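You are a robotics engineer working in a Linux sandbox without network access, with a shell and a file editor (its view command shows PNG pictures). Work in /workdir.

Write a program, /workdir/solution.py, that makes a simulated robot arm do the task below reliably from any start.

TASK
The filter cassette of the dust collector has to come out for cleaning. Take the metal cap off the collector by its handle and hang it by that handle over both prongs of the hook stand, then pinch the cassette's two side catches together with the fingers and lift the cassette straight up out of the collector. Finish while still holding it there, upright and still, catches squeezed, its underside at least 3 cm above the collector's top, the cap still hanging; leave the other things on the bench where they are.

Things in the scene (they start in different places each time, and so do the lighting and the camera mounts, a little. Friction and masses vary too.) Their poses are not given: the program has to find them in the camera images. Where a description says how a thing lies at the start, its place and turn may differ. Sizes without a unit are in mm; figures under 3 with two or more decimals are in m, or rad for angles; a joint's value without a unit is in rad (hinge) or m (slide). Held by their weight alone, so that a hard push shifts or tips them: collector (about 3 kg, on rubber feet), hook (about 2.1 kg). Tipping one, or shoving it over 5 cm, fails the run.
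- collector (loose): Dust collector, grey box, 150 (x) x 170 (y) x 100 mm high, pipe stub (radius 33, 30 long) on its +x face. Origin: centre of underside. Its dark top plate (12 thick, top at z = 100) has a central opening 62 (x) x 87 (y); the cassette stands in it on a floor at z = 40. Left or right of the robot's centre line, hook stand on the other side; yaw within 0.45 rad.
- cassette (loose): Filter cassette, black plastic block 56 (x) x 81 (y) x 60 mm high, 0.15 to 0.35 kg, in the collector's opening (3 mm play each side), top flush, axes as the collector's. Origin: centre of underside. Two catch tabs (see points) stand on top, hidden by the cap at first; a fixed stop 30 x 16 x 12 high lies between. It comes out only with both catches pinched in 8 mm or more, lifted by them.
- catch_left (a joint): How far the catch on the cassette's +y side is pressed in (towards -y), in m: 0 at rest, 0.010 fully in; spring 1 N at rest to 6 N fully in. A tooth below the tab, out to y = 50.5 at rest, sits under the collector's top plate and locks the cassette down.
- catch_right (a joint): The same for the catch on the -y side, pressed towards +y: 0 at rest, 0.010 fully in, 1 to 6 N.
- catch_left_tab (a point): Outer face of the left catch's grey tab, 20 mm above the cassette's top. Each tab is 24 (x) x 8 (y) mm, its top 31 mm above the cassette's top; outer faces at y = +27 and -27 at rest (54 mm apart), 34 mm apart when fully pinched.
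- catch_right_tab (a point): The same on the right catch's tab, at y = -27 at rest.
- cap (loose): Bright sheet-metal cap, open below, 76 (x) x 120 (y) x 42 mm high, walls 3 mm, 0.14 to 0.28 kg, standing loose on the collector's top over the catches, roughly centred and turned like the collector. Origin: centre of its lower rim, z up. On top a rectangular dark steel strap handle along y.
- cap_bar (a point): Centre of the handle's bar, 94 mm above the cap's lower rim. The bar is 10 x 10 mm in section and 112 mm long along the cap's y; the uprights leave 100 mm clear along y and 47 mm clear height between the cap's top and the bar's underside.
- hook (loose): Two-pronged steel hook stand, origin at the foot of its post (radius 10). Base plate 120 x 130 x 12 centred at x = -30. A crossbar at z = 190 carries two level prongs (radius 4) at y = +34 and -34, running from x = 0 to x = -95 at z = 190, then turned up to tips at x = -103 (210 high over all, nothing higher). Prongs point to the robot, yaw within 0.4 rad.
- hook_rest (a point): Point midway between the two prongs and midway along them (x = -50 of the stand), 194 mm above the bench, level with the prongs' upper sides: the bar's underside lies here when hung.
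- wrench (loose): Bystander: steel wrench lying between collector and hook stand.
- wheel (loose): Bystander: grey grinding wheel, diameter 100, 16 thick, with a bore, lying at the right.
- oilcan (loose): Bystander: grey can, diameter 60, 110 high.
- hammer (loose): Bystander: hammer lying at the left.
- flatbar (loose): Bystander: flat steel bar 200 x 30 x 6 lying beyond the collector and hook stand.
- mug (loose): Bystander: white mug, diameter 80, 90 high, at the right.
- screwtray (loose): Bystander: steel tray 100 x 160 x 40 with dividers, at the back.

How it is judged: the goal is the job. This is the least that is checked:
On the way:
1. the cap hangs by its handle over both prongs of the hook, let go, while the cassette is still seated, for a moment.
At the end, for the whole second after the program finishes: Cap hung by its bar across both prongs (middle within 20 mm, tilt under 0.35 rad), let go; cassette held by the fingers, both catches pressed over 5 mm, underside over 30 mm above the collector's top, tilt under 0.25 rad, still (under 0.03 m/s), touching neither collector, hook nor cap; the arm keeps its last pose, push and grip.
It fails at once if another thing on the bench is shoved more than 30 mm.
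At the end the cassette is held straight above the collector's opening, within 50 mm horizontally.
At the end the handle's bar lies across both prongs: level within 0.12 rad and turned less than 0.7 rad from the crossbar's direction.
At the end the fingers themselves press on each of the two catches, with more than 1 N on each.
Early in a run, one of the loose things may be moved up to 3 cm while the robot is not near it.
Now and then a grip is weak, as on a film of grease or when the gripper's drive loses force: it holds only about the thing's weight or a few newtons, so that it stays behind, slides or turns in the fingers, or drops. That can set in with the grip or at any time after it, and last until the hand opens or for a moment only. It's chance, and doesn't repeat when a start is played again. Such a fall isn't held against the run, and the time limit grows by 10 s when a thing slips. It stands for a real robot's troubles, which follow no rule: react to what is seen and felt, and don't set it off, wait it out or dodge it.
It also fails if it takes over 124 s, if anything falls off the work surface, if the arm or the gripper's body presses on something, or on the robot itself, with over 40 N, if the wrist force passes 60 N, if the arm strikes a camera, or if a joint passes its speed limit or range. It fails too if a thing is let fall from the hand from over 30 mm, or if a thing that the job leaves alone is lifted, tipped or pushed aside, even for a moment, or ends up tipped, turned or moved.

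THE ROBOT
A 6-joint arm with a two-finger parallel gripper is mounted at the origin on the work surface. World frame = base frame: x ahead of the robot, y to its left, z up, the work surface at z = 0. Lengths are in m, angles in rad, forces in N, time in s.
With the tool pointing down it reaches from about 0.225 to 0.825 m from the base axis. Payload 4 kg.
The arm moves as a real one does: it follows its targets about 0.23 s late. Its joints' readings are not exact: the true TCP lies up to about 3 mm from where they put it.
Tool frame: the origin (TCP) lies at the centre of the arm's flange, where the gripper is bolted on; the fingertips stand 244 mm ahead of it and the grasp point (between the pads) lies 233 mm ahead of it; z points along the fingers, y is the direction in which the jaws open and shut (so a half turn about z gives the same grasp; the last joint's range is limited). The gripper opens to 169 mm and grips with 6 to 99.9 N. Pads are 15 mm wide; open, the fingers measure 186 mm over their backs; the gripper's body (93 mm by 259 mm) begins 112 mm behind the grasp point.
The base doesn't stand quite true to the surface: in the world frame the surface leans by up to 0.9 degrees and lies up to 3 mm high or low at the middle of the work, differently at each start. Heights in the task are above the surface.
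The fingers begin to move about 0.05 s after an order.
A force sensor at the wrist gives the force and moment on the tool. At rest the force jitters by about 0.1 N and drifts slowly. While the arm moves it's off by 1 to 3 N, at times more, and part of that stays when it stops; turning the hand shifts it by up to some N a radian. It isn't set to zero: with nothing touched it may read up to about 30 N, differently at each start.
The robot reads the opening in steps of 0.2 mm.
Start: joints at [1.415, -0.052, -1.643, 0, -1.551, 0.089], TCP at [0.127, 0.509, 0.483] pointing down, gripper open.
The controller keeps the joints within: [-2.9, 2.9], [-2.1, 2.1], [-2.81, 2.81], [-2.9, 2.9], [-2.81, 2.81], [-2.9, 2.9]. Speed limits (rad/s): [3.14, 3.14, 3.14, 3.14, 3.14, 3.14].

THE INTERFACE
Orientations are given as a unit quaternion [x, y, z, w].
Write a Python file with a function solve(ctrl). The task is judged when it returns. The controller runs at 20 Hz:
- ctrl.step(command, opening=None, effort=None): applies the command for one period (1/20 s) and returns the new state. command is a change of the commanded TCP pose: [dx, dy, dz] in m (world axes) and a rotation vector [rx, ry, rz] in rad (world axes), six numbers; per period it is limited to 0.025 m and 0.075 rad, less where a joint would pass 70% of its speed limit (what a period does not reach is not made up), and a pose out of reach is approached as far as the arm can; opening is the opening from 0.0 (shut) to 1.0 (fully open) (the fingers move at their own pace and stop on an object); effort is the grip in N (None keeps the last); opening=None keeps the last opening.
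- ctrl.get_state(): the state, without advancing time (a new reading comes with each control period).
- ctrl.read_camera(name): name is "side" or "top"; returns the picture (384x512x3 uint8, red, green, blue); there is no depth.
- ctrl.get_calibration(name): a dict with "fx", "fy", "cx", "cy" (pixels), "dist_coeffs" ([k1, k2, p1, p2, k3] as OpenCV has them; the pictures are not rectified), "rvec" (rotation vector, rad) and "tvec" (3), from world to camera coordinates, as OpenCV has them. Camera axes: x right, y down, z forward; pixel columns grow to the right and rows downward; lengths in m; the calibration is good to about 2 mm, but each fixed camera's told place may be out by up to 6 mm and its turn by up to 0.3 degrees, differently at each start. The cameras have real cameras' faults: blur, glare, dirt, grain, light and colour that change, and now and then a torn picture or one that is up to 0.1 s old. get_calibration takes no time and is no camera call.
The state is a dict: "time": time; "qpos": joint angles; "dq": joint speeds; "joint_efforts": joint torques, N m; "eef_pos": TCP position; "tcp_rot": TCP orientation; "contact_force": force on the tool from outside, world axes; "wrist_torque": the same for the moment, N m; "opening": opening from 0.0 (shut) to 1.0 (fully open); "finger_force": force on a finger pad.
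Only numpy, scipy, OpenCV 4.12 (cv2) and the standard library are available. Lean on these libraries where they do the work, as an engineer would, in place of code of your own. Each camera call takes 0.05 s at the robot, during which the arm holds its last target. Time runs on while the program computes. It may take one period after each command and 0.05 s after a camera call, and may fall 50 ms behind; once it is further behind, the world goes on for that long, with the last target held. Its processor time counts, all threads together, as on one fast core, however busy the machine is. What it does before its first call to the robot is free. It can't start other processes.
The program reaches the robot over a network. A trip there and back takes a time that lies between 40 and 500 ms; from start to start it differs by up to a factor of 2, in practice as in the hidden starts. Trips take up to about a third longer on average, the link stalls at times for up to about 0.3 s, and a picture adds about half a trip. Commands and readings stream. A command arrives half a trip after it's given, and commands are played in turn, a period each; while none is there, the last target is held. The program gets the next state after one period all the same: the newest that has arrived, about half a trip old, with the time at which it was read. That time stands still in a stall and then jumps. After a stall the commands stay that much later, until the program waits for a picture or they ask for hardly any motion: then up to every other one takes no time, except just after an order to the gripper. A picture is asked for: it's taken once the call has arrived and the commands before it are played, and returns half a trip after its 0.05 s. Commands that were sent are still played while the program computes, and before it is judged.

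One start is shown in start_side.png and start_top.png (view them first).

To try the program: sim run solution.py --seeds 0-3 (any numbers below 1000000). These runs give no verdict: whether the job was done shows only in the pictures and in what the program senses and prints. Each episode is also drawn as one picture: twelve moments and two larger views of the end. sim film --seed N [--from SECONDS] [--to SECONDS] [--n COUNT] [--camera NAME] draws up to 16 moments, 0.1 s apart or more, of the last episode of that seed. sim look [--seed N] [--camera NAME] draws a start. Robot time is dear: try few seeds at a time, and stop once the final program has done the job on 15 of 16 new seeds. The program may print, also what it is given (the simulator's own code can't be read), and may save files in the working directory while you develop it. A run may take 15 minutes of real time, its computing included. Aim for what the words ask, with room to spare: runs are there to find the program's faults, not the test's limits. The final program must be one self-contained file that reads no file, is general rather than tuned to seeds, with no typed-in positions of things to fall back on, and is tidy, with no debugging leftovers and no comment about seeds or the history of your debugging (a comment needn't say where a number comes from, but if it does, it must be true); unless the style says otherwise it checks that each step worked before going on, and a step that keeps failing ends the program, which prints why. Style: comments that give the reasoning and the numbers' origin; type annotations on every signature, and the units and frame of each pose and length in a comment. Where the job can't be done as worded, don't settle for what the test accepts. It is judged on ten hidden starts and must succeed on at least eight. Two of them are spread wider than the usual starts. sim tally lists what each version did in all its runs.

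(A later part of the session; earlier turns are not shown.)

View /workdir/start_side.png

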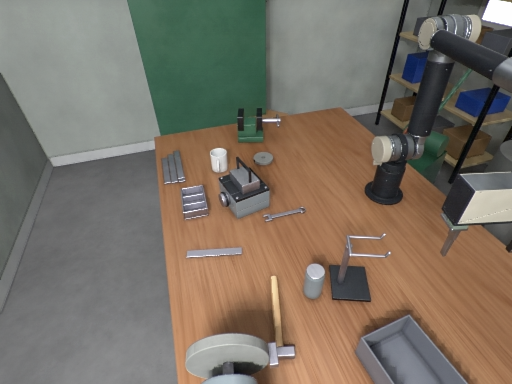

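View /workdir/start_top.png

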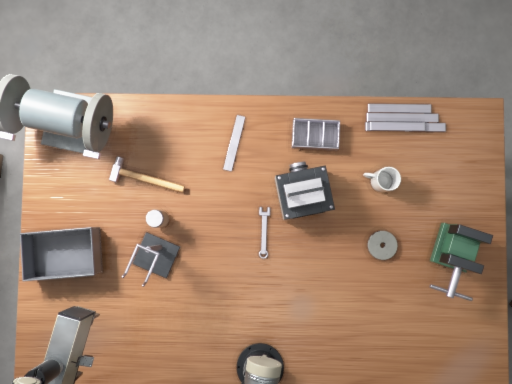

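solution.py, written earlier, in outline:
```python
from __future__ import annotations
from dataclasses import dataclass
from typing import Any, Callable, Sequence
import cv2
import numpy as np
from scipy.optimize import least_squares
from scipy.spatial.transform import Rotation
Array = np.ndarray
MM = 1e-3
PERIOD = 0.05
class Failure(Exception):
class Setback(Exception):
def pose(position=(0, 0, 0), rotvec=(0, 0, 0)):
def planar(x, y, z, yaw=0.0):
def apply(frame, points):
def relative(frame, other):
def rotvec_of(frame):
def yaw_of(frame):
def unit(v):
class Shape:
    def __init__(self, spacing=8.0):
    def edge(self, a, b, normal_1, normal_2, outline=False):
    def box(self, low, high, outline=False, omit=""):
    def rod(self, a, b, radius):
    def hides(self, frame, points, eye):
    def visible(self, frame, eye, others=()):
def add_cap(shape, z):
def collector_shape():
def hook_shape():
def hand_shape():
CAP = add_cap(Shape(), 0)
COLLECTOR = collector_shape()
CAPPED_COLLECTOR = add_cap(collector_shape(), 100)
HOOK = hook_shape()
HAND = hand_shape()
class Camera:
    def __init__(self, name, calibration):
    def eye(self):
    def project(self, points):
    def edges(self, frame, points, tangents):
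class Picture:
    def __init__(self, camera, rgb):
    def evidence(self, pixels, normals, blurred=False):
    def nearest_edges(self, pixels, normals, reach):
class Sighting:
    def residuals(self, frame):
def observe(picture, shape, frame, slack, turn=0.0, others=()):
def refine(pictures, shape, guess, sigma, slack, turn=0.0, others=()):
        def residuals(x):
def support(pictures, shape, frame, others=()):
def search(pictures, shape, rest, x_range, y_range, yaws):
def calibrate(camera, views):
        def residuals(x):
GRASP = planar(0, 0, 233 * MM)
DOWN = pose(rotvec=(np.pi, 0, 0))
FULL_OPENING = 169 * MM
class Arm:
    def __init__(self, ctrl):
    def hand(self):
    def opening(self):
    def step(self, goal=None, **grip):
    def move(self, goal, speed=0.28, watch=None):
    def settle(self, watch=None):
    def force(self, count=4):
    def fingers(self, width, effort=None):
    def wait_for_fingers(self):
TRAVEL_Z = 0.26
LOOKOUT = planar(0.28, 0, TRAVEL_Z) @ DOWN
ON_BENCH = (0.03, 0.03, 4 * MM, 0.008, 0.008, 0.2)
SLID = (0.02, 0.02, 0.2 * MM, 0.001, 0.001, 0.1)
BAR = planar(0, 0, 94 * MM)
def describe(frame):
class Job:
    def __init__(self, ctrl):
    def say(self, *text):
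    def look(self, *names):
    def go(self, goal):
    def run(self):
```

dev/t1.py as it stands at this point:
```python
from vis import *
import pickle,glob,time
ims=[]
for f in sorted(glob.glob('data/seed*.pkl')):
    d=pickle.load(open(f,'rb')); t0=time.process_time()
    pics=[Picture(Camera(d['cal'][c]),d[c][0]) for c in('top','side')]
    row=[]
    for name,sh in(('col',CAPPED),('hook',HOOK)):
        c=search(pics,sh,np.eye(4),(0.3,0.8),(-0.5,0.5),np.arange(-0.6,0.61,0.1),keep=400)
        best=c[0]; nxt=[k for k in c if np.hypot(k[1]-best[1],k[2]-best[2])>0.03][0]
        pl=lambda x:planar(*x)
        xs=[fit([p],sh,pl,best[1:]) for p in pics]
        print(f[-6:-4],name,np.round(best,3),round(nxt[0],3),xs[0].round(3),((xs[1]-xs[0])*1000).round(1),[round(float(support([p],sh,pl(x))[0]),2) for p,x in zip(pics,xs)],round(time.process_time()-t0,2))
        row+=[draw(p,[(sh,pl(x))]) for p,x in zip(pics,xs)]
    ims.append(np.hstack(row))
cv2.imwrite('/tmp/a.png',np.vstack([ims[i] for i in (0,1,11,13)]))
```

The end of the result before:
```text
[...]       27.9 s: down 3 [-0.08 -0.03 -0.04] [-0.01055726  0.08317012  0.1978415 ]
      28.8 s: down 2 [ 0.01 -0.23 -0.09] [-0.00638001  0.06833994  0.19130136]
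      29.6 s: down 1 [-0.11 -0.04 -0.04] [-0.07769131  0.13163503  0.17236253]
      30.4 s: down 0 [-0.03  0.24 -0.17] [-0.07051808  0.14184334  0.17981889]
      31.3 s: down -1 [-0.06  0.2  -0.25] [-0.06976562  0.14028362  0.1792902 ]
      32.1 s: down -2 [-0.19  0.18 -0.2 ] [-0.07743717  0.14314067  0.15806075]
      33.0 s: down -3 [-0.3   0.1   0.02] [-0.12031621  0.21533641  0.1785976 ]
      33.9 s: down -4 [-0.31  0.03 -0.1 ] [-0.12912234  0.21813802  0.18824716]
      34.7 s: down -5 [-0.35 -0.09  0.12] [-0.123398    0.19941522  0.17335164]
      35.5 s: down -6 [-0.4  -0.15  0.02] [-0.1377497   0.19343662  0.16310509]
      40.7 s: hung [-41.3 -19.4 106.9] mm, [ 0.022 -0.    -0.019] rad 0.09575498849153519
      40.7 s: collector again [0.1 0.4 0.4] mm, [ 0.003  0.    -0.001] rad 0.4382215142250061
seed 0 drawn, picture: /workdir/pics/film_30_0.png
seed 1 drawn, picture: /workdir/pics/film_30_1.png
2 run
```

```bash
cd /workdir/dev; cat > lg.py <<'E'
import pickle,sys,numpy as np
d=pickle.load(open(f'data/r{sys.argv[1]}.pkl','rb')); a,b=map(float,sys.argv[2:4]); k=int(sys.argv[4]) if len(sys.argv)>4 else 1
np.set_printoptions(suppress=True,linewidth=200)
L=[s for s in d['log'] if a<=s['time']<=b]; f0=L[0]['contact_force']; t0=L[0]['wrist_torque']
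for s in L[::k]: print('%.2f'%s['time'],((s['eef_pos']-[0,0,.233])*1e3).round(1),(s['contact_force']-f0).round(1),(s['wrist_torque']-t0).round(2),'%.1f %.1f'%(s['opening']*169,s['finger_force']),s['o'] if s['o'] is not None else '')
E
cat > shots.py <<'E'
import pickle,sys,numpy as np,cv2
sys.path.insert(0,'/workdir'); from solution import *
# seed x y z half idx...
d=pickle.load(open(f'data/r{sys.argv[1]}.pkl','rb')); p=np.array([list(map(float,sys.argv[2:5]))]); h=int(sys.argv[5]); out=[]
print([(i,n,round(s['time'],1)) for i,(n,_,s) in enumerate(d['shots'])])
for i in map(int,sys.argv[6:]):
    n,im,s=d['shots'][i]; u=Camera(n,d['cal'][n]).project(p)[0]
    o=cv2.resize(cv2.getRectSubPix(np.ascontiguousarray(im[...,::-1]),(2*h,2*h),tuple(map(float,u))),(600,600),interpolation=cv2.INTER_CUBIC)
    cv2.putText(o,'%s %.1f'%(n,s['time']),(5,20),0,0.7,(0,255,255),2); out.append(o)
while len(out)%3: out.append(0*out[0])
cv2.imwrite('/tmp/a.png',np.vstack([np.hstack(out[i:i+3]) for i in range(0,len(out),3)]))
E
python3 lg.py 1 17.3 20.5 2; echo; python3 lg.py 0 42.5 47 2; python3 shots.py 0 .436 .144 .15 42 -6 -5 -4 -3 -2 -1
```

View /tmp/a.png

View /workdir/pics/film_30_0.png

```text
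17.33 [ 472.  -141.4  188.5] [0. 0. 0.] [0. 0. 0.] 45.1 0.0 
17.43 [ 472.  -141.4  188.4] [0.1 0.  0.2] [ 0. -0. -0.] 45.1 0.0 
17.52 [ 472.  -141.4  188.3] [ 0.3 -0.   0.2] [ 0.   -0.   -0.01] 45.1 0.0 
17.63 [ 472.  -141.4  188.3] [0.2 0.1 0.1] [ 0.01 -0.01  0.  ] 45.1 0.0 
17.73 [ 472.  -141.4  188.3] [0.2 0.1 0.1] [ 0.01 -0.01 -0.01] 45.1 0.0 
17.83 [ 472.  -141.4  188.3] [0.1 0.2 0.2] [ 0.   -0.01 -0.  ] 40.9 0.0 
17.93 [ 472.  -141.4  188.3] [0.2 0.3 0.2] [ 0.  0. -0.] 19.6 0.0 
18.02 [ 471.9 -141.4  188.1] [ 0.   0.3 -0.5] [ 0.04 -0.02 -0.01] 9.4 40.0 
18.13 [ 471.9 -141.4  188.1] [-0.   0.2 -0.4] [ 0.03 -0.01 -0.  ] 9.4 40.0 
18.23 [ 471.9 -141.4  188.1] [ 0.  -0.1  0.1] [ 0.02  0.01 -0.01] 9.8 8.2 
18.33 [ 471.9 -141.4  188.1] [ 0.1 -0.1 -0.1] [ 0.02  0.01 -0.01] 10.0 7.5 
18.43 [ 471.9 -141.4  188.1] [ 0.  -0.1 -0. ] [ 0.01  0.01 -0.01] 10.0 7.5 
18.52 [ 471.9 -141.4  188.1] [ 0.1 -0.1  0.1] [ 0.02  0.02 -0.  ] 10.0 7.5 
18.62 [ 471.9 -141.4  188.1] [ 0.1 -0.2 -0. ] [0.01 0.   0.  ] 10.0 7.5 
18.73 [ 471.9 -141.4  188.1] [ 0.  -0.1  0. ] [ 0.01 -0.   -0.01] 10.0 7.5 
18.82 [ 471.9 -141.4  188.1] [ 0.1 -0.1  0.1] [ 0.02  0.01 -0.  ] 10.0 7.5 
18.93 [ 471.9 -141.4  188.1] [ 0.1 -0.1  0. ] [ 0.01 -0.   -0.01] 10.0 7.5 
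19.02 [ 471.9 -141.4  188.1] [ 0.  -0.1  0.1] [ 0.02  0.01 -0.  ] 10.0 7.5 
19.13 [ 471.9 -141.4  189.4] [-0.1 -0.6 -1.8] [ 0.02 -0.04 -0.01] 10.0 7.5 
19.23 [ 472.2 -141.4  195.1] [ 0.7 -0.4 -1.5] [-0.02 -0.03 -0.01] 10.0 7.5 
19.33 [ 472.4 -141.5  205.9] [ 0.1 -0.5 -1. ] [-0.    0.02 -0.01] 9.8 7.5 
19.43 [ 472.5 -141.5  217. ] [0.2 0.  0.1] [ 0.02  0.   -0.01] 2.4 0.0 
19.52 [ 472.7 -141.6  225.8] [ 0.2 -0.6  0.2] [-0.02 -0.02 -0.  ] 0.4 0.0 
19.63 [ 472.7 -141.5  232.2] [-0.  -0.5  0.5] [-0.02 -0.01  0.  ] 0.4 0.0 
19.73 [ 472.1 -140.4  234.5] [-0.2 -0.6 -1.1] [-0.04  0.01 -0.01] 0.4 0.0 
19.83 [ 469.8 -135.9  237.5] [ 1.6 -1.2  0.6] [-0.08 -0.07 -0.01] 0.4 0.0 
19.93 [ 465.3 -128.5  237.8] [ 0.5 -1.3 -0.5] [-0.07 -0.03 -0.01] 0.4 0.0 
20.03 [ 457.5 -115.6  237.8] [-0.1 -0.9 -0.2] [-0.07 -0.03 -0.02] 0.4 0.0 
20.13 [448.1 -99.7 238.1] [-0.4 -0.1  0.5] [-0.05 -0.02 -0.03] 0.4 0.0 
20.23 [436.7 -80.6 238.5] [1.  1.1 0.3] [-0.05 -0.03 -0.03] 0.4 0.0 
20.32 [424.8 -60.6 238.8] [ 1.  -1.2 -0.2] [-0.04 -0.   -0.03] 0.4 0.0 
20.43 [409.3 -34.5 239.2] [ 1.6  0.7 -1.6] [-0.03 -0.   -0.05] 0.4 0.0 

42.54 [435.8 142.5 125.9] [0. 0. 0.] [0. 0. 0.] 76.0 0.0 
42.65 [435.8 142.5 125.8] [ 0.1 -0.2 -0. ] [0.01 0.01 0.01] 76.0 0.0 
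42.75 [435.8 142.5 125.7] [ 0.1  0.1 -0.2] [0.   0.01 0.01] 76.0 0.0 
42.83 [435.8 142.5 125.7] [ 0.3 -0.  -0. ] [0.   0.   0.02] 76.0 0.0 
42.93 [435.8 142.5 125.7] [ 0.1  0.1 -0. ] [0.   0.02 0.01] 76.0 0.0 
43.03 [435.8 142.5 125.7] [0.1 0.  0.1] [-0.01  0.02  0.01] 76.0 0.0 
43.14 [435.8 142.5 125.7] [0.2 0.2 0. ] [ 0.01 -0.    0.  ] 69.0 0.0 
43.24 [435.9 142.6 125.7] [0.2 0.9 1.5] [0.11 0.11 0.01] 49.4 2.2 
43.34 [435.9 142.5 125.7] [0.1 0.1 1.7] [0.   0.03 0.  ] 44.7 3.2 
43.45 [435.9 142.5 125.7] [0.2 0.4 1.7] [0.01 0.01 0.01] 44.1 3.4 
43.54 [435.9 142.5 125.7] [0.3 0.3 1.8] [0.   0.02 0.02] 44.1 3.4 
43.65 [435.9 142.5 125.7] [0.1 0.4 1.8] [0.   0.02 0.02] 44.1 3.4 
43.74 [435.9 142.5 125.7] [0.2 0.3 1.8] [0.01 0.01 0.01] 44.1 3.4 
43.85 [435.9 142.5 125.7] [0.2 0.3 1.8] [0.01 0.02 0.  ] 44.1 3.4 0.0
43.88 [435.9 142.5 125.7] [0.2 0.2 1.8] [0.   0.02 0.01] 44.1 3.4 
44.03 [435.9 142.5 125.7] [0.2 0.1 1.8] [0.   0.   0.01] 44.1 3.4 
44.15 [435.9 142.5 125.7] [0.3 0.3 1.8] [ 0.01  0.02 -0.  ] 44.1 3.4 
44.25 [435.9 142.5 125.7] [0.3 0.2 1.9] [0.01 0.02 0.01] 43.1 3.7 
44.35 [435.8 142.6 126. ] [-1.3  0.8 11.5] [0.25 0.03 0.02] 30.0 29.6 
44.45 [435.9 142.6 126.1] [-0.5  0.8 10.7] [0.18 0.08 0.01] 29.8 30.1 
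44.52 [435.9 142.6 126.1] [-0.3  0.8 10.7] [0.15 0.1  0.01] 29.8 30.1 
44.62 [435.9 142.6 126. ] [-0.3  0.7 10.7] [0.16 0.1  0.01] 29.8 30.1 
44.75 [435.9 142.6 126.1] [-0.5  0.8 10.6] [0.17 0.09 0.01] 29.8 30.1 
44.84 [435.9 142.6 126.1] [-0.4  0.8 10.6] [0.14 0.09 0.01] 29.8 30.1 
45.56 [435.9 142.6 126.1] [-0.4  0.6 10.6] [0.16 0.1  0.01] 29.8 30.1 
45.67 [435.9 142.6 126.1] [-0.4  0.7 10.7] [0.15 0.1  0.01] 29.8 30.1 
45.77 [435.9 142.6 126. ] [-0.4  0.7 10.6] [0.16 0.09 0.01] 29.8 30.1 
45.88 [435.9 142.6 126. ] [-0.4  0.7 10.7] [0.16 0.09 0.01] 29.8 30.1 
45.98 [435.9 142.6 126.1] [-0.3  0.7 10.6] [0.15 0.1  0.01] 29.8 30.1 
46.07 [435.9 142.6 126. ] [-0.4  0.8 10.4] [ 0.15  0.1  -0.  ] 29.8 30.1 
46.17 [435.8 142.6 126.3] [ 1.8  0.7 -3.9] [ 0.14 -0.25  0.01] 29.6 30.0 
46.27 [435.1 142.3 129.9] [ 0.4 -0.1 -2.7] [0.02 0.03 0.01] 29.6 30.0 
46.38 [435.4 142.4 135.3] [ 0.   0.4 -2.1] [ 0.02 -0.    0.  ] 29.6 30.0 
46.46 [435.7 142.5 137.8] [ 0.5  0.8 -2.9] [0.   0.02 0.01] 29.6 30.0 
46.56 [435.9 142.6 139.3] [ 0.3  0.1 -2.4] [0.01 0.01 0.01] 29.6 30.0 
46.67 [435.9 142.6 140. ] [-0.   0.2 -2.3] [ 0.    0.03 -0.  ] 29.6 30.0 
46.77 [435.8 142.6 140.3] [ 0.   0.1 -2.3] [ 0.    0.03 -0.  ] 29.6 30.0 
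46.87 [435.8 142.6 140.5] [ 0.3  0.2 -2.5] [-0.01  0.02  0.01] 29.6 30.0 
46.94 [435.8 142.6 140.6] [ 0.2  0.2 -2.4] [0.01 0.02 0.01] 29.6 30.0 
[(0, 'side', 3.7), (1, 'top', 4.3), (2, 'side', 8.0), (3, 'top', 8.5), (4, 'side', 12.0), (5, 'top', 12.6), (6, 'side', 16.7), (7, 'side', 23.7), (8, 'top', 24.3), (9, 'side', 37.5), (10, 'top', 38.0), (11, 'side', 45.5), (12, 'side', 47.6), (13, 'side', 50.1), (14, 'side', 52.6)]
```

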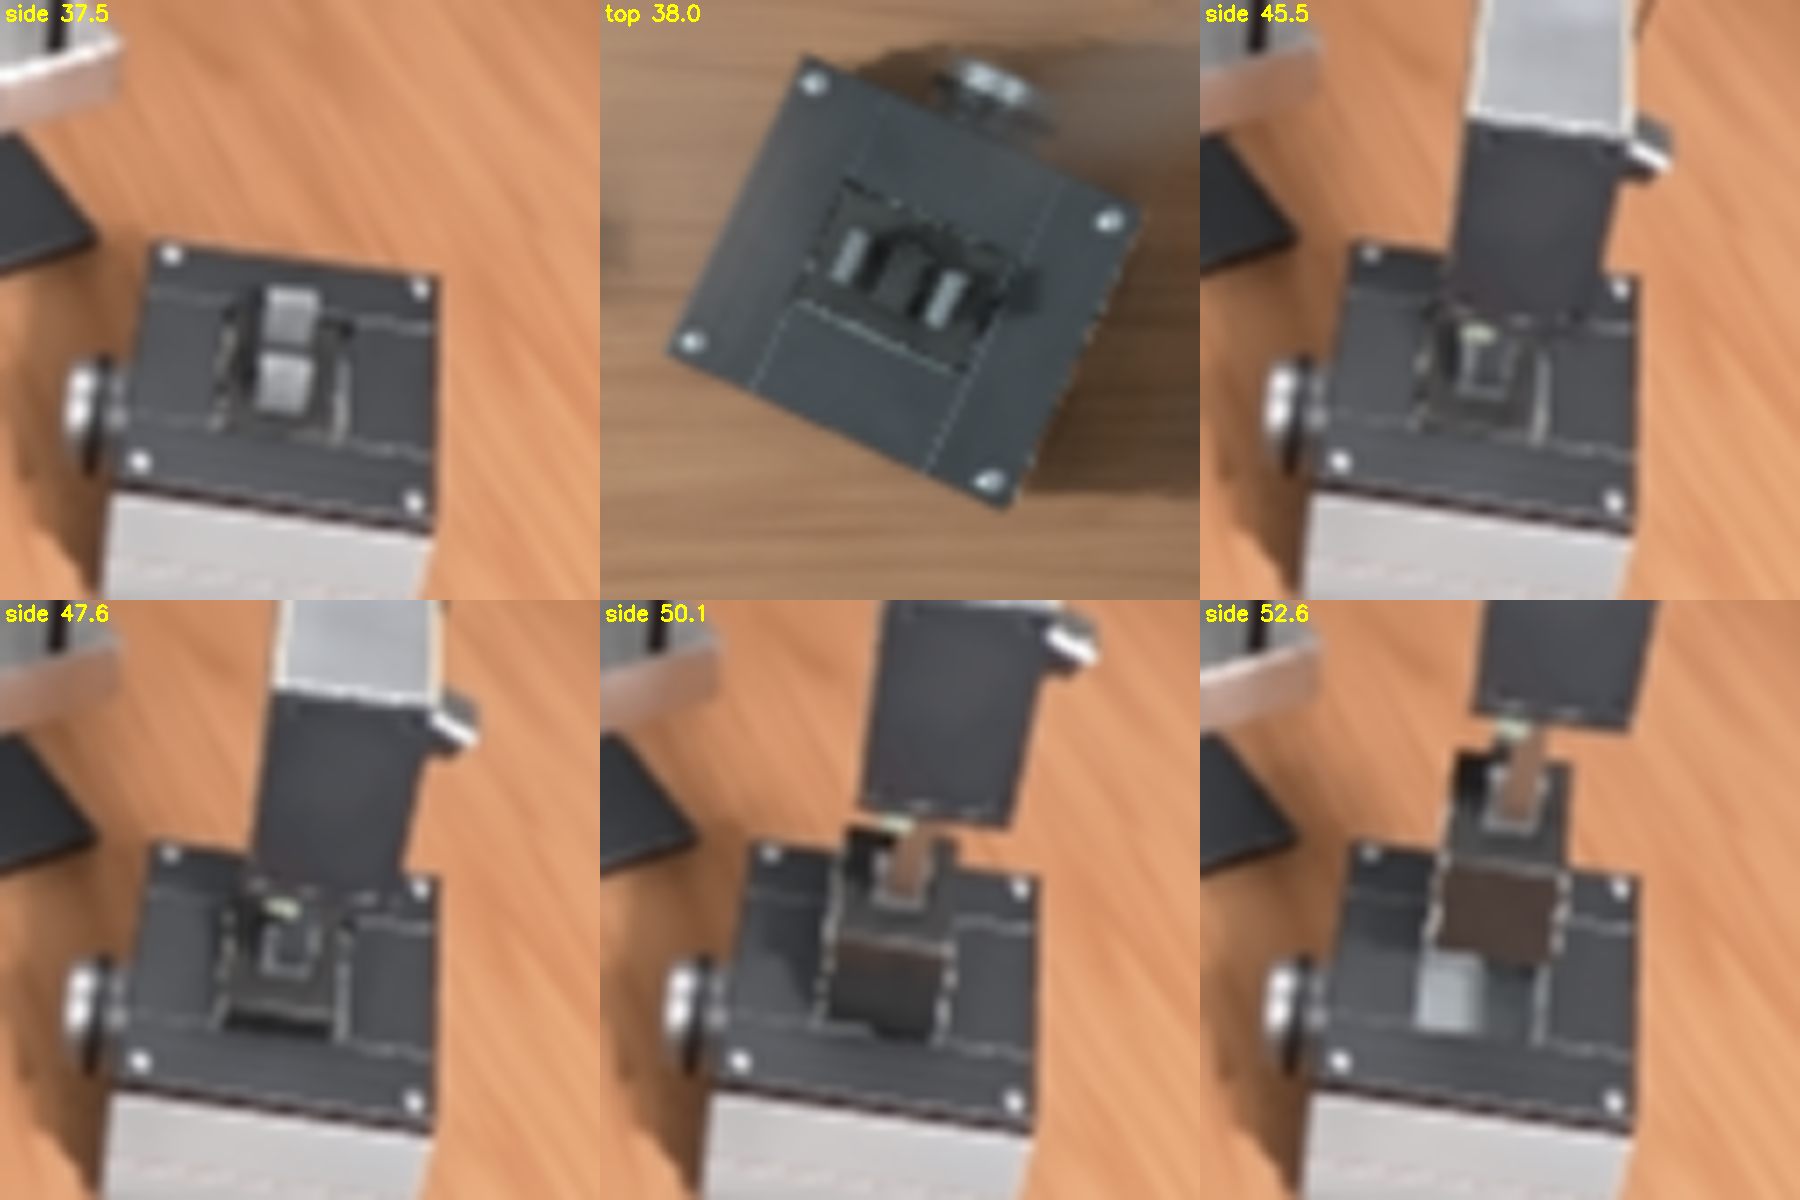

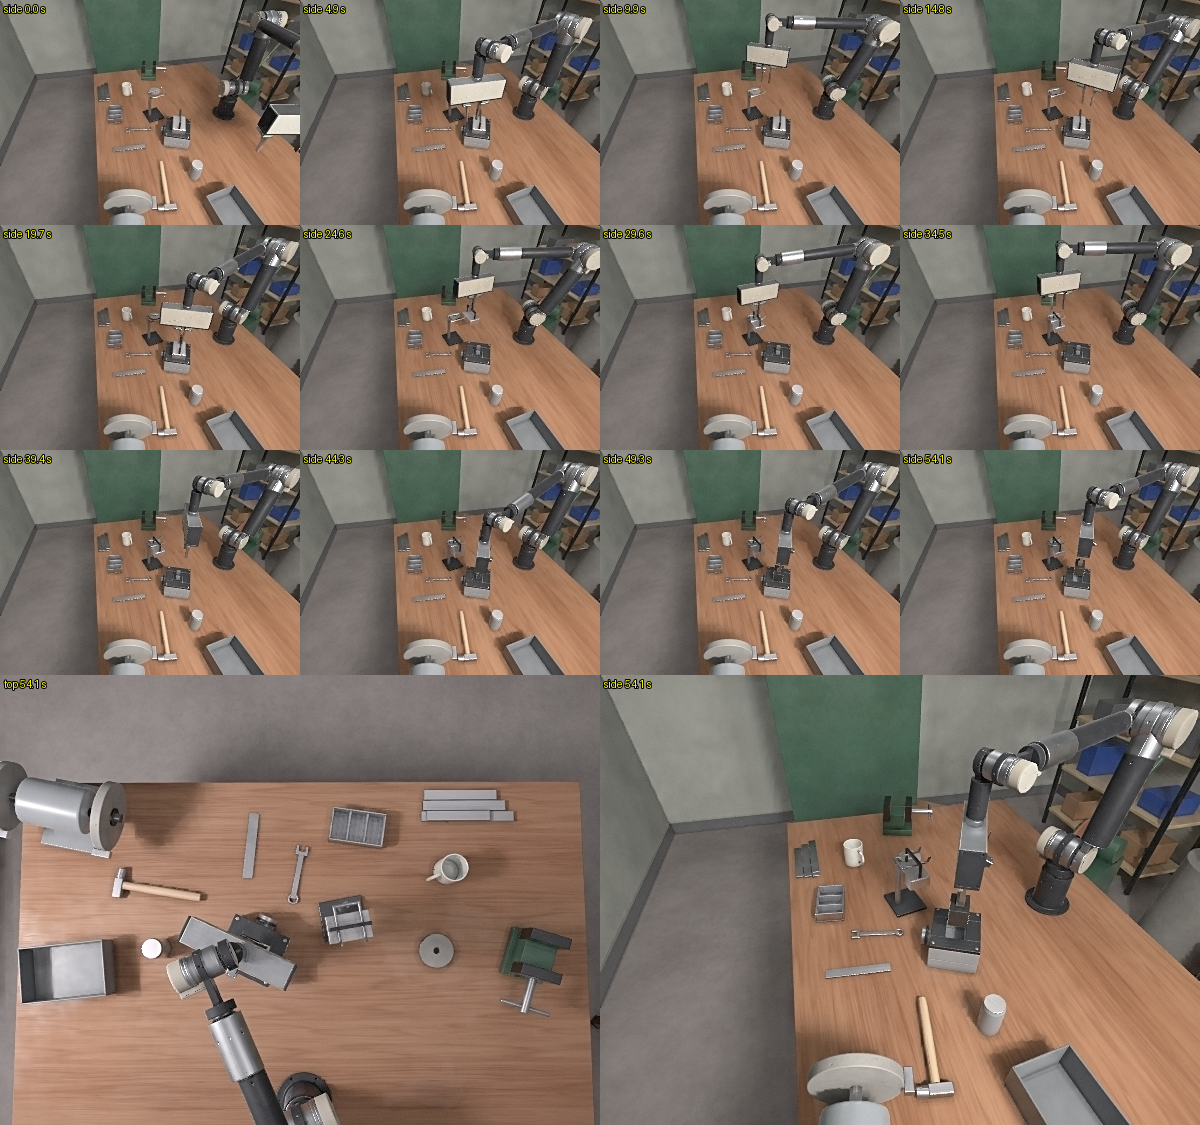

